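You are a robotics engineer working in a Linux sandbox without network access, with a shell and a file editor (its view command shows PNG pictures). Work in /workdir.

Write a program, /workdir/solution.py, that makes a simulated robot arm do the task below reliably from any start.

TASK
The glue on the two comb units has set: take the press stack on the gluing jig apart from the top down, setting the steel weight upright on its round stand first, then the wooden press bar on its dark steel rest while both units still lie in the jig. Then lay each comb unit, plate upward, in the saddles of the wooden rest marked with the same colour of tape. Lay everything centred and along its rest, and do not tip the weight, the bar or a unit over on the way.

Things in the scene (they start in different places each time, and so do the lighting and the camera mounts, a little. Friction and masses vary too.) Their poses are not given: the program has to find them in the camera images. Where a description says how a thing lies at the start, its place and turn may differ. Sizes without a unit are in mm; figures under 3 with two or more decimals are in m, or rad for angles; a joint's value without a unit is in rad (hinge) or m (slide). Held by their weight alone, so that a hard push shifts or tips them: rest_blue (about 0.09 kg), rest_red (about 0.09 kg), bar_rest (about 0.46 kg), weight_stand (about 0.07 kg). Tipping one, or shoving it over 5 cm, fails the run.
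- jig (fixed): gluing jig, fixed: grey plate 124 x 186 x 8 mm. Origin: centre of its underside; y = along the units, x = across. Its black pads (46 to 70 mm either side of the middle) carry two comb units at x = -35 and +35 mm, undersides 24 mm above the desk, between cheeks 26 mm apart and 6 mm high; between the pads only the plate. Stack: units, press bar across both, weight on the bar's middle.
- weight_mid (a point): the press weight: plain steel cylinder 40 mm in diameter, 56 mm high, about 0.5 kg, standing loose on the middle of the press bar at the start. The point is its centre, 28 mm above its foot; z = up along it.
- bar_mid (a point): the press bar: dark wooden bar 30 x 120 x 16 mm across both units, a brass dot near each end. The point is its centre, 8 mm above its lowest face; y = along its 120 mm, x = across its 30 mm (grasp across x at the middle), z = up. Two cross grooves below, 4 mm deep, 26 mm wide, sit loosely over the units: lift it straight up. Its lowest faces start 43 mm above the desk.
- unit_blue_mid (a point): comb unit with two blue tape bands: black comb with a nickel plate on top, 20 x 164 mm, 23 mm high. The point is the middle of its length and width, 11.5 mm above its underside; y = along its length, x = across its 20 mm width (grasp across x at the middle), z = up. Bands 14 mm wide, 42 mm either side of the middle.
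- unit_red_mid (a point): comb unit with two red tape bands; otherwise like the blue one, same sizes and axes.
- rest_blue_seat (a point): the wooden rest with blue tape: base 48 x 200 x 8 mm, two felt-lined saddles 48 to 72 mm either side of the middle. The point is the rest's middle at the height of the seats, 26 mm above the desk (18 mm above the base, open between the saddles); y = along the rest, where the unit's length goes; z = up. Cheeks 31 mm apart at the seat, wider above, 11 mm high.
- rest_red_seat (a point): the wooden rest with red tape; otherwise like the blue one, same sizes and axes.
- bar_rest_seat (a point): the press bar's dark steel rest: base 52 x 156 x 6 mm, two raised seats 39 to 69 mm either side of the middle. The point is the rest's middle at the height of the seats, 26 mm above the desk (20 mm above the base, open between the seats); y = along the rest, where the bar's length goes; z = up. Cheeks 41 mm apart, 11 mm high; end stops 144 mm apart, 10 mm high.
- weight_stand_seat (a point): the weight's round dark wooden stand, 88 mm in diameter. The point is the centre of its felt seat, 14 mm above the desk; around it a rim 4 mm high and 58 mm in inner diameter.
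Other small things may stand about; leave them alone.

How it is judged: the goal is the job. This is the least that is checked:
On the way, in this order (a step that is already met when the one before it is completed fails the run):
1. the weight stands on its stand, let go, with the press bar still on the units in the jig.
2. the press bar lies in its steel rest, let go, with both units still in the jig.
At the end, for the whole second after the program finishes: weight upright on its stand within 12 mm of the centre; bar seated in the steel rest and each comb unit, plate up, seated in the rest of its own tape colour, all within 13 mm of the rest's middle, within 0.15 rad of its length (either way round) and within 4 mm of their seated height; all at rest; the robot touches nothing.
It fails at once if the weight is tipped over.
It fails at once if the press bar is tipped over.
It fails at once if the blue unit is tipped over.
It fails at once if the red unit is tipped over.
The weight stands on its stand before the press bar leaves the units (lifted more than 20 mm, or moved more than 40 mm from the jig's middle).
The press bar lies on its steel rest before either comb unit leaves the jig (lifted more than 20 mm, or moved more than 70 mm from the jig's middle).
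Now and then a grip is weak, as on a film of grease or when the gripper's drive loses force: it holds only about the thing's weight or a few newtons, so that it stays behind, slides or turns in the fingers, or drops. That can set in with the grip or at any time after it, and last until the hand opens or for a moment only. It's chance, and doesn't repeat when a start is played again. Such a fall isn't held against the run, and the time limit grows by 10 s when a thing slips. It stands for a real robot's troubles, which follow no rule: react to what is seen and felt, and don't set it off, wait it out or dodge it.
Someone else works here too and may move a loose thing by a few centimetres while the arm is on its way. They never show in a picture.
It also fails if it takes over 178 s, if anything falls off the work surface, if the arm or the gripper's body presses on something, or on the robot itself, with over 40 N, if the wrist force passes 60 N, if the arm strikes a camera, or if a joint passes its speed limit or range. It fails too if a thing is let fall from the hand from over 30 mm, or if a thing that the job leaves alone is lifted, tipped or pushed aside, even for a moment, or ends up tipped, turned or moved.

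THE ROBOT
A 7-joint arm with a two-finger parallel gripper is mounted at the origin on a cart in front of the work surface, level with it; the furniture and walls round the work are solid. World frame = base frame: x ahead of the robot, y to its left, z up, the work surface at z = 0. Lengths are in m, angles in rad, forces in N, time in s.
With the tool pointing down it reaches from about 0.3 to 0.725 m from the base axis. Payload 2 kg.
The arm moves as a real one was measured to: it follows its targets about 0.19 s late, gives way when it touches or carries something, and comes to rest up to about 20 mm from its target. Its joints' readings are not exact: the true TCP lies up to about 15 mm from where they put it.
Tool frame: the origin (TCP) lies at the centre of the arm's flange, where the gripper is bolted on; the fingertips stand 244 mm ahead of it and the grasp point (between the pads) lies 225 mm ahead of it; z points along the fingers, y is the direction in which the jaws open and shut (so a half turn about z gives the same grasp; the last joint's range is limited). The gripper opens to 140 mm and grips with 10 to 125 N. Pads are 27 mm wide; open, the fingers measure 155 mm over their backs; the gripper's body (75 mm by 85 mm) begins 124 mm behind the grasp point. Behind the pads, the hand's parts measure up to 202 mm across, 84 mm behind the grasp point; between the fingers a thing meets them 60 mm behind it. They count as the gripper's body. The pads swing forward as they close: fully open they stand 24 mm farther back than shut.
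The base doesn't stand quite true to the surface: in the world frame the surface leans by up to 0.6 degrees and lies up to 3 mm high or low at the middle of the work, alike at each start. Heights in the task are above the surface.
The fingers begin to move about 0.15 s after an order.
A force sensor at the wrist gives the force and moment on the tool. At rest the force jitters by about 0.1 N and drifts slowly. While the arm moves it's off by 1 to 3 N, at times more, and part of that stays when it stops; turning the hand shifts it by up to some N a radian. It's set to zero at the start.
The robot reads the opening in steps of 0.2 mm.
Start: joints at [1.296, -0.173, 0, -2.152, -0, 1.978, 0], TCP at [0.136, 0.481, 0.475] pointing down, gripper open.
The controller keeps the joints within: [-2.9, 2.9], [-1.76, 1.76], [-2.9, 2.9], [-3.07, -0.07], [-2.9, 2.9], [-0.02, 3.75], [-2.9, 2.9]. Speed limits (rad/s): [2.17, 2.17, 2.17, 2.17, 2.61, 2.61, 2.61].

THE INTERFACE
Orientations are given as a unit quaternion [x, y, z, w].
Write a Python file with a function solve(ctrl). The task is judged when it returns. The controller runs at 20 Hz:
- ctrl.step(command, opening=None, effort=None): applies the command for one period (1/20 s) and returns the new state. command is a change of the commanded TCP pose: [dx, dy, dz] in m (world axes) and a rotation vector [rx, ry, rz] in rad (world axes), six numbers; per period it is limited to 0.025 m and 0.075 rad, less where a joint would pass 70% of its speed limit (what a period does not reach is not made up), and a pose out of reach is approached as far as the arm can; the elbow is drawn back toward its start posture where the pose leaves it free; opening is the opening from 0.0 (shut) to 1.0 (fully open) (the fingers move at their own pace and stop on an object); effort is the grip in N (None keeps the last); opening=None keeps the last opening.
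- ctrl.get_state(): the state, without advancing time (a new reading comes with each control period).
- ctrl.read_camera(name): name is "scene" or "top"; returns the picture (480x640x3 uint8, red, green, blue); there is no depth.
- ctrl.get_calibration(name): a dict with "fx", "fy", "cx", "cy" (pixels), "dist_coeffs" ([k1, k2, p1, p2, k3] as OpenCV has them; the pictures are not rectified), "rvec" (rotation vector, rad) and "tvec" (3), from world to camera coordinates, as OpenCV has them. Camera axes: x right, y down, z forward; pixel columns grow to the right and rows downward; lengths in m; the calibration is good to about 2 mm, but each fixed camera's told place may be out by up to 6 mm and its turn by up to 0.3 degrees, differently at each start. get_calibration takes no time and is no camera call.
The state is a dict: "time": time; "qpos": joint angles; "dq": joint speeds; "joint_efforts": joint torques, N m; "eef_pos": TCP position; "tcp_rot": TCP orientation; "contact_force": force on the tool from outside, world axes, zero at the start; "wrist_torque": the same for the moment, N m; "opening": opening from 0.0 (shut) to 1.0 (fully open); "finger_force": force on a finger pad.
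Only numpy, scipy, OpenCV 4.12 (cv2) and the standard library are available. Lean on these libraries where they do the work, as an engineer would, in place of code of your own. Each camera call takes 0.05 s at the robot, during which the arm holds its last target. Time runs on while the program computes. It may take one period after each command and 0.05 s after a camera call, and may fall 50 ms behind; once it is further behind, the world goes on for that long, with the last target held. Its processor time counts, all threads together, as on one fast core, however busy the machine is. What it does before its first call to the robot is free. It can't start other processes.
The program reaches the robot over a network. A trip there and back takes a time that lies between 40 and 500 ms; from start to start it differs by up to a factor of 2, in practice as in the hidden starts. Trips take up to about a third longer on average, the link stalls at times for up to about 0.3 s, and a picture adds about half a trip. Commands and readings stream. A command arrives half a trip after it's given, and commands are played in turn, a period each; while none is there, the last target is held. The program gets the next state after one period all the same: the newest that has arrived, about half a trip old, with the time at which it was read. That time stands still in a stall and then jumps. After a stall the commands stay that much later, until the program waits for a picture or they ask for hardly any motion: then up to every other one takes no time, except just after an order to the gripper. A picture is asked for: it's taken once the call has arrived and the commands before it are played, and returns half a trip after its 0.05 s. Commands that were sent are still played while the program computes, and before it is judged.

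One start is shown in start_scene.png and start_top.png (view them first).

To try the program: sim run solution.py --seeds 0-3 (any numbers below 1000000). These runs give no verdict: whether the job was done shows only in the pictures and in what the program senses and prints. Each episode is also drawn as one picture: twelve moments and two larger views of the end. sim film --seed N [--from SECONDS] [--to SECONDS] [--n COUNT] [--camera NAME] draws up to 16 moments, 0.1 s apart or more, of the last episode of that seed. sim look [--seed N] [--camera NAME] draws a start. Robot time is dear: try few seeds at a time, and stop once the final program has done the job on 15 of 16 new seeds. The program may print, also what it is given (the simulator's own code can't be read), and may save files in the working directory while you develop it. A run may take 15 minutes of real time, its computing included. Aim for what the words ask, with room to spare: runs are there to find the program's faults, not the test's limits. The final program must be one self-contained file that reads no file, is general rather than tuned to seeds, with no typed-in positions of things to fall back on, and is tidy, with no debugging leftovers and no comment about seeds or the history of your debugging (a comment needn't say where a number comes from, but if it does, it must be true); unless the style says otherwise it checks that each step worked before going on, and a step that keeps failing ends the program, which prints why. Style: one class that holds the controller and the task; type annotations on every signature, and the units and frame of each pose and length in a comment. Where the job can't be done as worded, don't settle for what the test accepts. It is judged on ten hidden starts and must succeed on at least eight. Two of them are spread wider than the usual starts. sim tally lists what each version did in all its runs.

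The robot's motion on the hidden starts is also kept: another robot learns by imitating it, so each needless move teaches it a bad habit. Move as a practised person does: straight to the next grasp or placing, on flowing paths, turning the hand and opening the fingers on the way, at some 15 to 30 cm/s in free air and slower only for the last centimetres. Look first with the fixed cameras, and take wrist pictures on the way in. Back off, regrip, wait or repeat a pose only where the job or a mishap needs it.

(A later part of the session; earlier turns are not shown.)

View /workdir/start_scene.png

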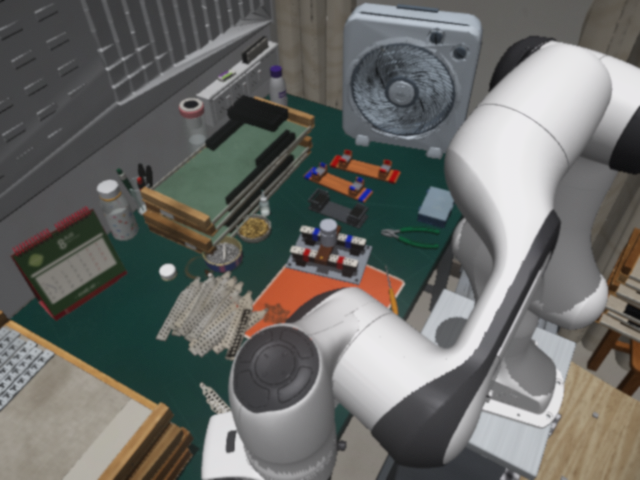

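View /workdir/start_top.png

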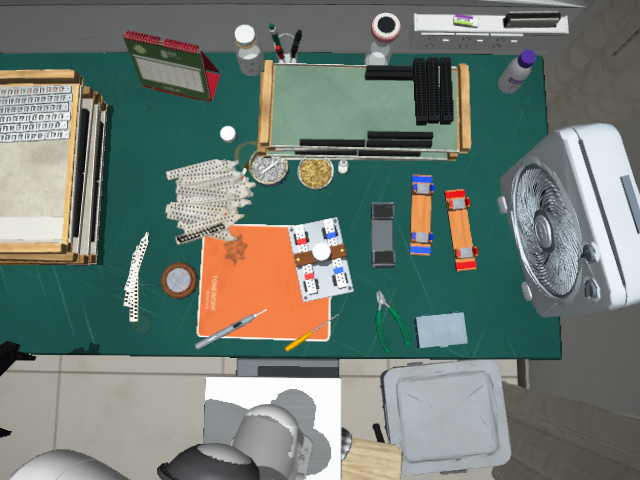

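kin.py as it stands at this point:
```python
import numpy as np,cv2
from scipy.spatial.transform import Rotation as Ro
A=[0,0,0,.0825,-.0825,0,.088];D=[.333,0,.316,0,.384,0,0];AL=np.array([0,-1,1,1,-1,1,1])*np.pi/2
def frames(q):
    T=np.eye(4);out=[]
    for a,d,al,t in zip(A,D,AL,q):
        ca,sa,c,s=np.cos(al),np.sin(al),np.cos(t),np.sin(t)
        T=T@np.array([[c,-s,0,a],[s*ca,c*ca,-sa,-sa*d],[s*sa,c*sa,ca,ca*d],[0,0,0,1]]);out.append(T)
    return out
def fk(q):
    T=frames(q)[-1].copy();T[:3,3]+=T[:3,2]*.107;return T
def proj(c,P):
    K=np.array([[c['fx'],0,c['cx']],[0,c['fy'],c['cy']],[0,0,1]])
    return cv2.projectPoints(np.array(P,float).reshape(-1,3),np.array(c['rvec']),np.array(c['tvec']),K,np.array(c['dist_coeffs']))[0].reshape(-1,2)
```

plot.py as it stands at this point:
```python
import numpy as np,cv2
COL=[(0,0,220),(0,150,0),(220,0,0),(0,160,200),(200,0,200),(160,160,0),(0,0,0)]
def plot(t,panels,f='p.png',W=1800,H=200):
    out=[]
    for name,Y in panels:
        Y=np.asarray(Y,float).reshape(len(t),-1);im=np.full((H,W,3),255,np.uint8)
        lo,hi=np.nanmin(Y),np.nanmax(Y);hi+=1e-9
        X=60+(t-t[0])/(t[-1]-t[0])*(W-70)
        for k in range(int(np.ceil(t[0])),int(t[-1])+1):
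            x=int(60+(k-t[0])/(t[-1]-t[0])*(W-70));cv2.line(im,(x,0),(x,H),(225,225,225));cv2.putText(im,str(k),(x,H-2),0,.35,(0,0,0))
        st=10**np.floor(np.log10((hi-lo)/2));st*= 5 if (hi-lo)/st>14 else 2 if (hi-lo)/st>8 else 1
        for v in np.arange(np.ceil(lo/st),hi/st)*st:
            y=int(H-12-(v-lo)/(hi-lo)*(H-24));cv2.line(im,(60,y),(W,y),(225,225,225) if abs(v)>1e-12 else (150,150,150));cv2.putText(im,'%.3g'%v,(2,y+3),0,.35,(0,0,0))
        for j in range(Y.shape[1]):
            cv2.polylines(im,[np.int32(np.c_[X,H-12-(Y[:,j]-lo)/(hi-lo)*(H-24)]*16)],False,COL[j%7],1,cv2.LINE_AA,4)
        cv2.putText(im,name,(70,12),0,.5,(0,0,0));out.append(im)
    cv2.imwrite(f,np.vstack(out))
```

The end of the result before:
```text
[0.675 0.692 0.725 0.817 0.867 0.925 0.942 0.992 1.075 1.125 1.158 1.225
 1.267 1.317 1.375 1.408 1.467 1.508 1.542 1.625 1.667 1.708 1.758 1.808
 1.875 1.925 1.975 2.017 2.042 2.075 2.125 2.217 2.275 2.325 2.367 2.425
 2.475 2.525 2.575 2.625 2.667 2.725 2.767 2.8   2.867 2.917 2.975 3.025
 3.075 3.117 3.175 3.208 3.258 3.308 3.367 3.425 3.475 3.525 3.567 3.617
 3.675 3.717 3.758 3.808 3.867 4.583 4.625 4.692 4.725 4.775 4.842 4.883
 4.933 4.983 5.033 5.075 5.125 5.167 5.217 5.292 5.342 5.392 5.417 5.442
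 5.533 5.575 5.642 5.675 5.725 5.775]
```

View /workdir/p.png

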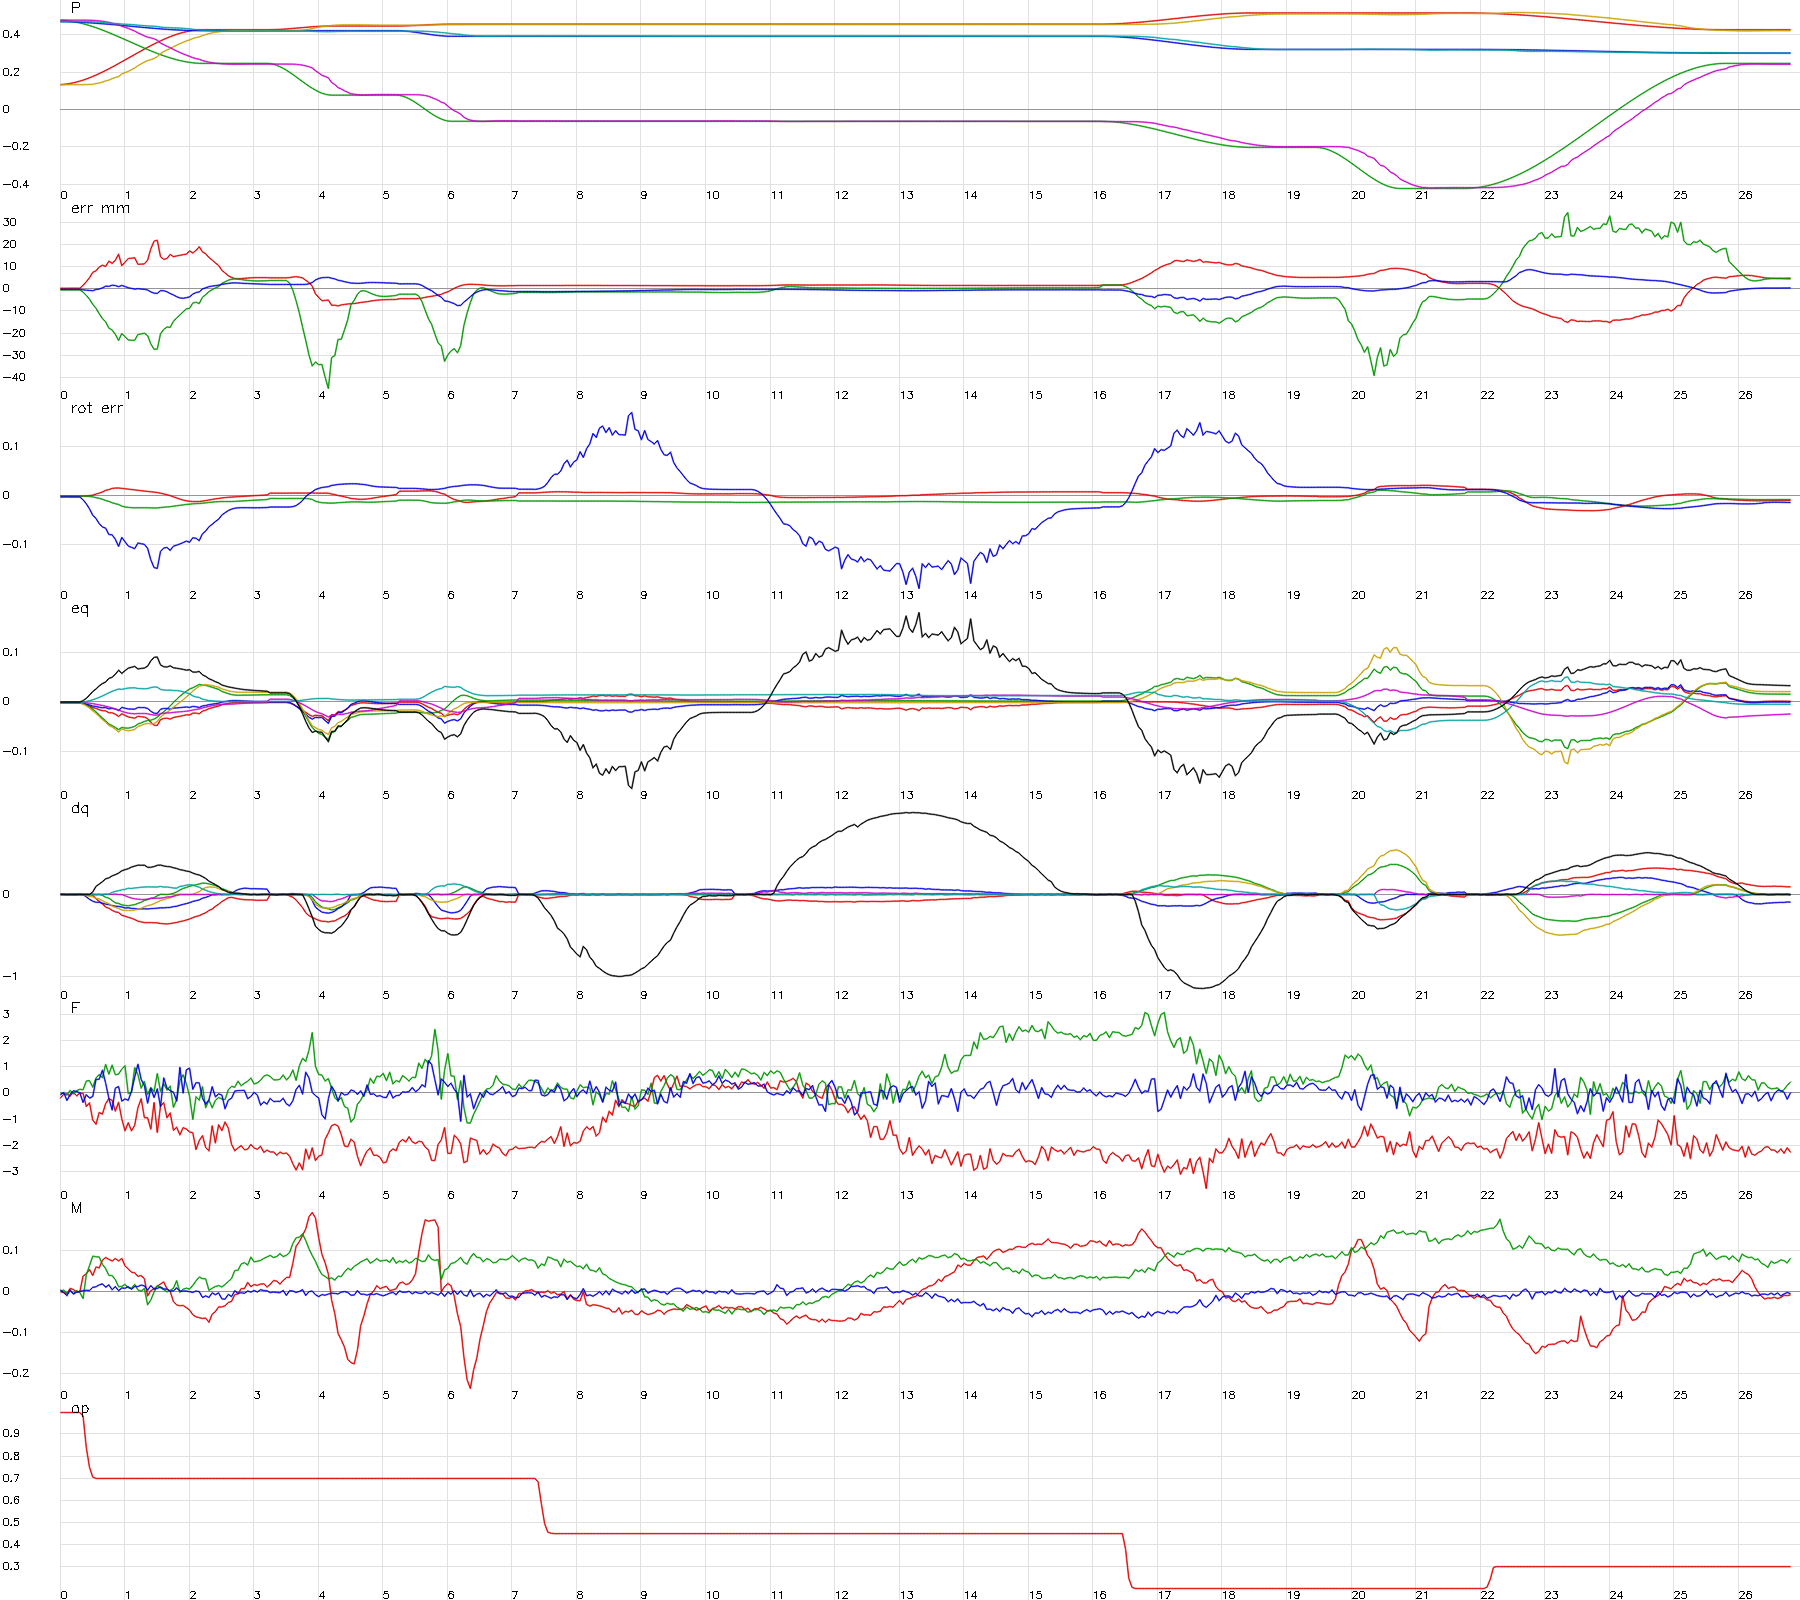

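```bash
cd /workdir; cat >> kin.py <<'E'
def jac(q):
    F=frames(q);p=F[-1][:3,3]+F[-1][:3,2]*.107
    Z=np.array([T[:3,2] for T in F]);O=np.array([T[:3,3] for T in F])
    return np.c_[np.cross(Z,p-O),Z].T
E
cat > v4.py <<'E'
import pickle
from kin import *;from plot import plot
cal,log,pics=pickle.load(open('ex/e1_9421.pkl','rb'))
P=np.array([l[0] for l in log]);Q=Ro.from_quat([l[1] for l in log]);S={k:np.array([l[2][k] for l in log]) for k in log[0][2]}
t=np.arange(len(P))*.05
q0=np.array([1.296, -0.173, 0, -2.152, -0, 1.978, 0])
nv=[]
for q,dq in zip(S['qpos'],S['dq']):
    n=np.linalg.svd(jac(q))[2][-1];n*=np.sign(n[0]);nv.append([n@dq,n@(q0-q)*.1])
plot(t,[('null',nv),('q',S['qpos']),('dq',np.clip(S['dq'],-.3,.3)),('tau1,3',S['joint_efforts'][:,[0,2]]),('tau567',S['joint_efforts'][:,4:]),('tau2',S['joint_efforts'][:,1]),('tau4',S['joint_efforts'][:,3])])
E
python3 v4.py; which gcc cc g++
```

View /workdir/p.png

```text
which: no gcc in (/usr/local/sbin:/usr/local/bin:/usr/sbin:/usr/bin:/sbin:/bin)
which: no cc in (/usr/local/sbin:/usr/local/bin:/usr/sbin:/usr/bin:/sbin:/bin)
which: no g++ in (/usr/local/sbin:/usr/local/bin:/usr/sbin:/usr/bin:/sbin:/bin)
```

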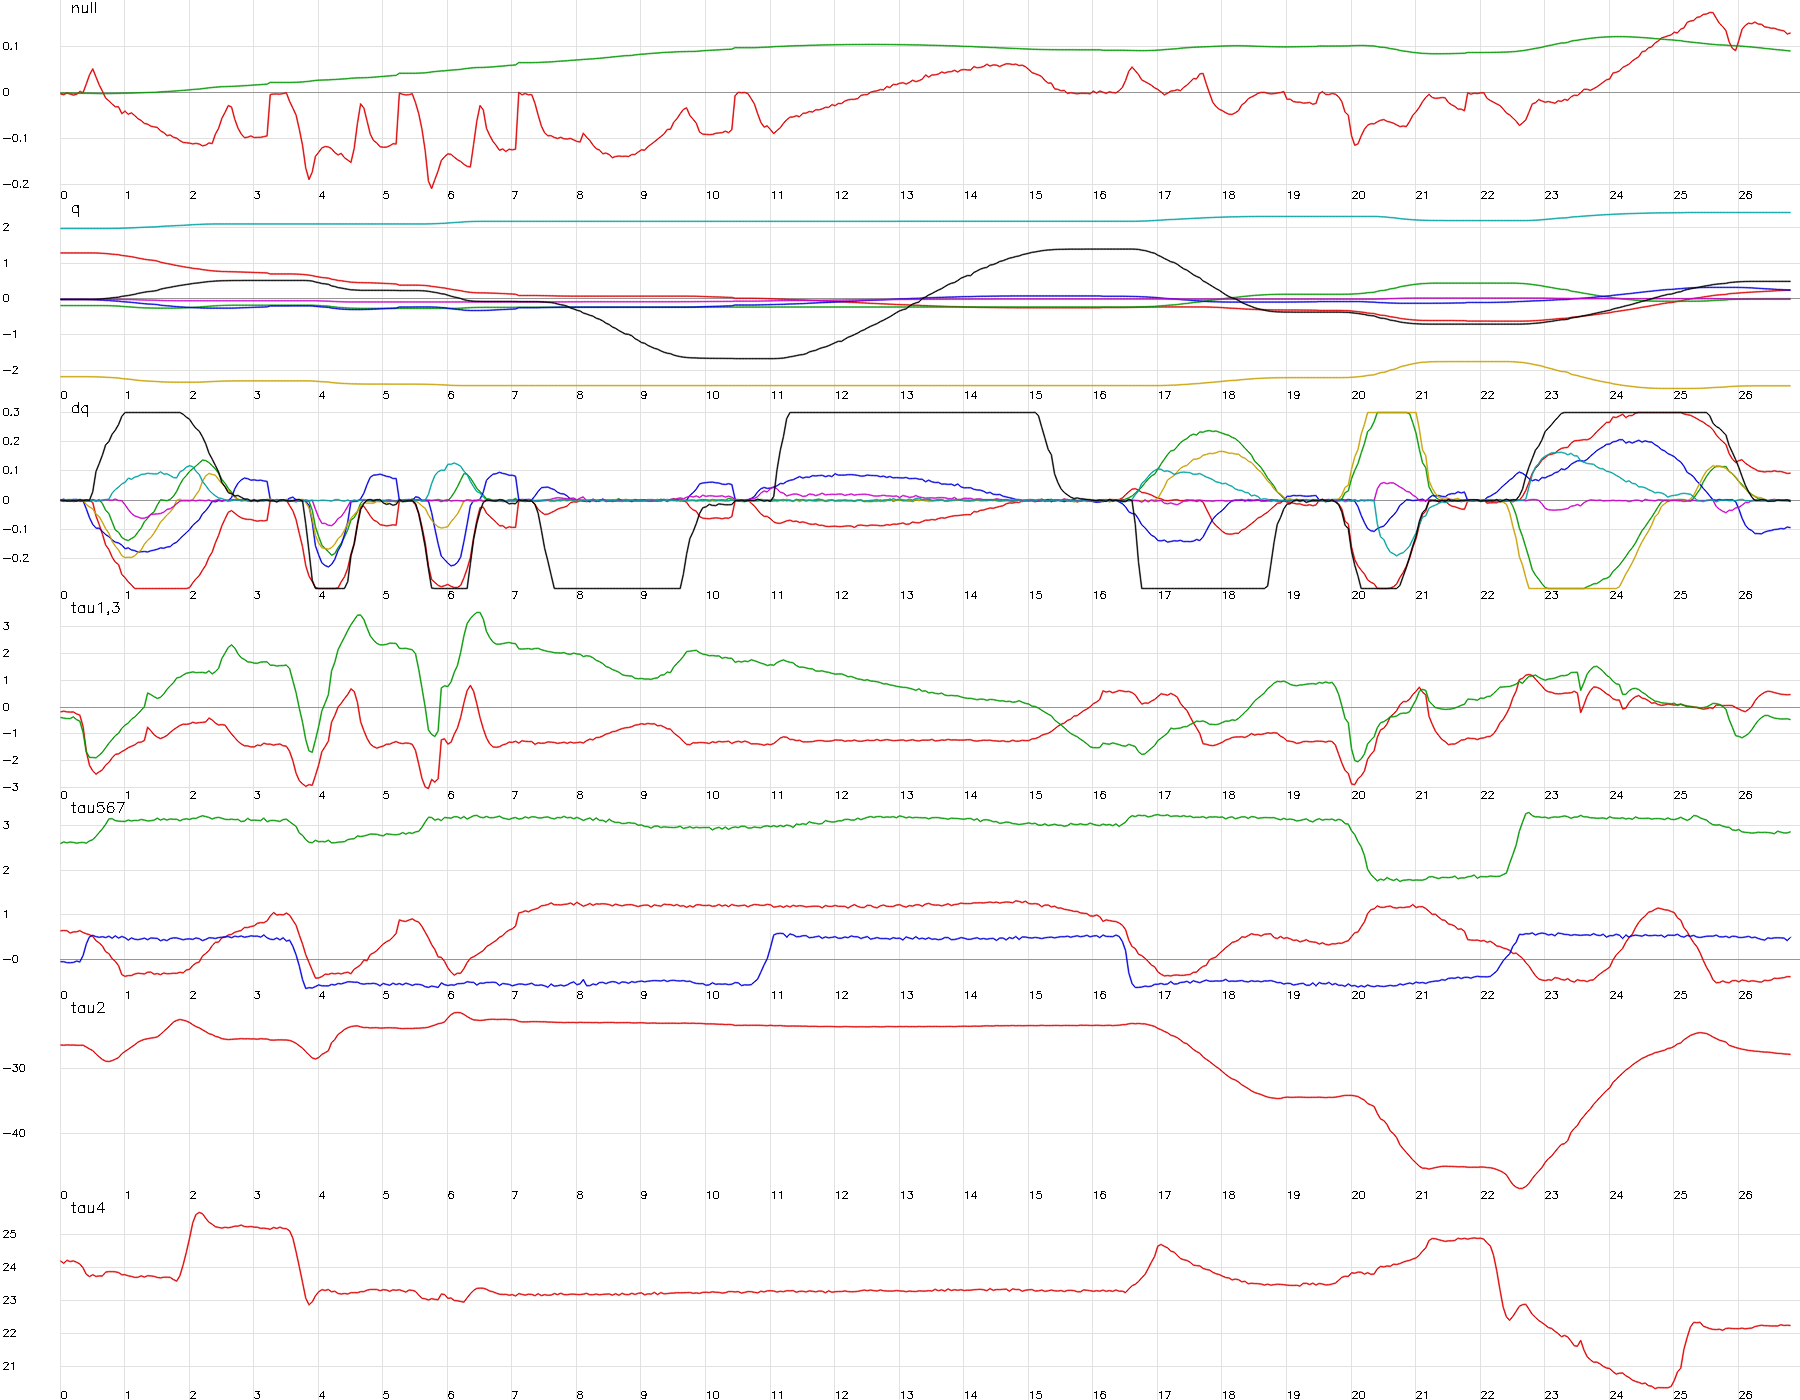

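```bash
cd /workdir; cat >> kin.py <<'E'
MASS=[4.970684,.646926,3.228604,3.587895,1.225946,1.666555,.735522,1.0]
COM=np.array([[.003875,.002081,-.04762],[-.003141,-.02872,.003495],[.027518,.039252,-.066502],[-.05317,.104419,.027454],[-.011953,.041065,-.038437],[.060149,-.014117,-.010517],[.010517,-.004252,.061597],[0,0,.107+.07]])
IN=[.009,.02,.03,.025,.025,.004,.008,.004]
def dyn(q):
    F=frames(q);Z=np.array([T[:3,2] for T in F]);O=np.array([T[:3,3] for T in F]);M=np.eye(7)*.1;G=[]
    for i in range(8):
        k=min(i,6);c=F[k][:3,3]+F[k][:3,:3]@COM[i];m=(np.arange(7)<=k)[:,None]
        Jv=(np.cross(Z,c-O)*m).T;Jw=(Z*m).T
        M+=MASS[i]*Jv.T@Jv+IN[i]*Jw.T@Jw;G.append(Jv[2]*9.81*MASS[i])
    return M,np.array(G)
E
cat > fit.py <<'E'
import pickle
from kin import *;from plot import plot
from scipy.optimize import least_squares
np.set_printoptions(precision=3,suppress=True,linewidth=200)
cal,log,pics=pickle.load(open('ex/e1_9421.pkl','rb'))
P=np.array([l[0] for l in log]);Q=Ro.from_quat([l[1] for l in log]);S={k:np.array([l[2][k] for l in log]) for k in log[0][2]}
T=S['time'];q=S['qpos'];dq=S['dq']
seg=np.r_[0,np.cumsum(np.diff(T)>.45)];print(seg.max())
J=np.array([jac(x) for x in q]);G=np.array([dyn(x)[1] for x in q])
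q0=np.array([1.296, -0.173, 0, -2.152, -0, 1.978, 0])
RV=(Q*Q[0].inv())
yaw=np.unwrap(Q.as_euler('xyz')[:,2])
def err(d):
    e=np.zeros((len(T),6))
    for s in range(seg.max()+1):
        i=np.where(seg==s)[0];t0=np.median(T[i]-.05*np.arange(len(i)));x=np.clip(i[0]+(T[i]-t0-d[s])/.05,max(i[0]-1,0),i[-1])
        k=np.minimum(x.astype(int),len(T)-2);u=(x-k)[:,None]
        e[i,:3]=P[k]*(1-u)+P[k+1]*u-S['eef_pos'][i]
        e[i,3:]=(Ro.from_rotvec((Q[k+1]*Q[k].inv()).as_rotvec()*u)*Q[k]*Ro.from_quat(S['tcp_rot'][i]).inv()).as_rotvec()
    return e
Ji=np.linalg.pinv(J);N=np.linalg.svd(J)[2][:,-1];N*=np.sign(N[:,:1])
def model(p):
    Kq,Kx,Dq,Dx,m,d=p[:7],np.repeat(p[7:9],3),p[9:16],np.repeat(p[16:18],3),p[18:21],p[21:]
    e=err(d);eq=np.einsum('nij,nj->ni',Ji,e)
    tau=G[:,:7].sum(1)+G[:,7]*m[0]+G[:,6]*m[1]+Kq*eq-Dq*dq+np.einsum('nji,nj->ni',J,Kx*e-Dx*np.einsum('nij,nj->ni',J,dq))
    r=S['joint_efforts']-tau
    v=N*Kq;a=(r*v).sum(1)/(v*v).sum(1)
    return r-a[:,None]*v,a,tau
p=np.r_[40,30,50,25,35,25,10,400,15,4,6,5,5,3,2,1,37,2,1,0,0,[.25]*(seg.max()+1)]
r=least_squares(lambda p:model(p)[0].ravel(),p,loss='soft_l1',f_scale=.05,x_scale=np.abs(p)+.1,max_nfev=40)
p=r.x;print(p[:9],p[9:18],p[18:21],p[21:],np.median(abs(model(p)[0]),0))
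res,a,tau=model(p)
fr=S['joint_efforts']-(G[:,:7].sum(1)+G[:,7]*p[18]+G[:,6]*p[19])
plot(np.arange(len(T))*.05,[('res',np.clip(res,-1,1)),('null err',np.clip(a,-.2,.2)),('fr13',fr[:,[0,2]]),('fr24',fr[:,[1,3]]),('fr567',fr[:,4:]),('dq',np.clip(dq,-.1,.1))])
for j in range(7):
    print(j,[np.median(fr[(s*dq[:,j]>.02),j]).round(2) for s in (1,-1)])
E
python3 fit.py
```

View /workdir/p.png

```text
7
[ 46.931  33.62   44.593  25.421  33.237  19.829  10.944 342.522  14.473] [ 8.937  7.253  6.573  5.753  0.886  1.861  1.362 32.424  2.175] [ 0.377  0.993 -2.819] [0.269 0.275 0.263 0.28  0.282 0.273 0.266 0.278] [0.09  0.063 0.097 0.085 0.069 0.042 0.053]
0 [np.float64(0.31), np.float64(-1.23)]
1 [np.float64(0.24), np.float64(-2.19)]
2 [np.float64(1.01), np.float64(-0.61)]
3 [np.float64(1.45), np.float64(-0.41)]
4 [np.float64(0.54), np.float64(-0.92)]
5 [np.float64(0.48), np.float64(-0.9)]
6 [np.float64(0.51), np.float64(-0.52)]
```

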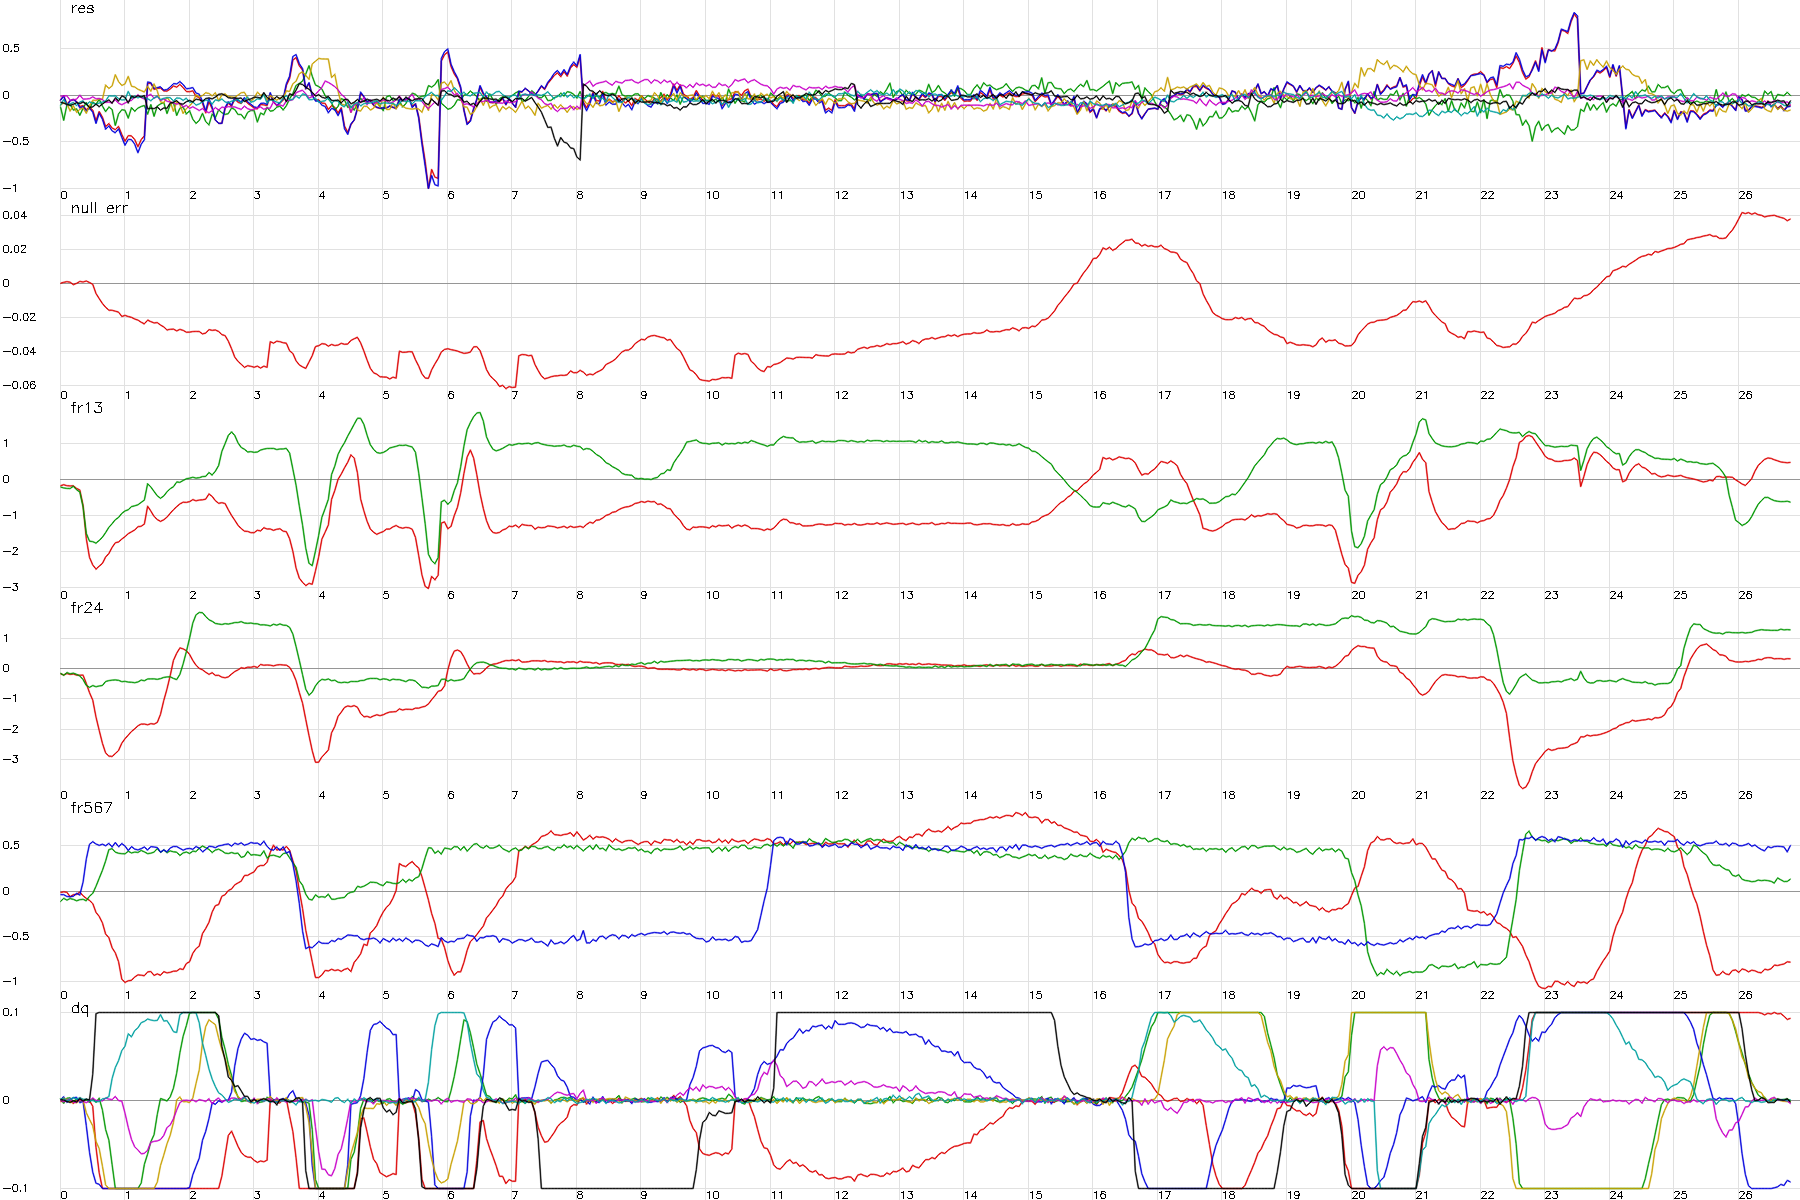

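```bash
cd /workdir; cat > v5.py <<'E'
import cv2,numpy as np
def z(f,x0,x1,y0,y1,k):
    im=cv2.imread(f)[y0:y1,x0:x1];im=(255*(im/255)**.75).astype(np.uint8)
    return cv2.resize(im,None,fx=k,fy=k,interpolation=cv2.INTER_LANCZOS4)
cv2.imwrite('z.png',np.vstack([z('start_top.png',280,490,165,310,8)]))
cv2.imwrite('z2.png',np.hstack([z('start_scene.png',280,410,140,290,7),z('data/0_80848_scene.png',280,410,140,290,7)]))
E
python3 v5.py
```

View /workdir/z.png

View /workdir/z2.png

View /workdir/pics/film_16_1.png

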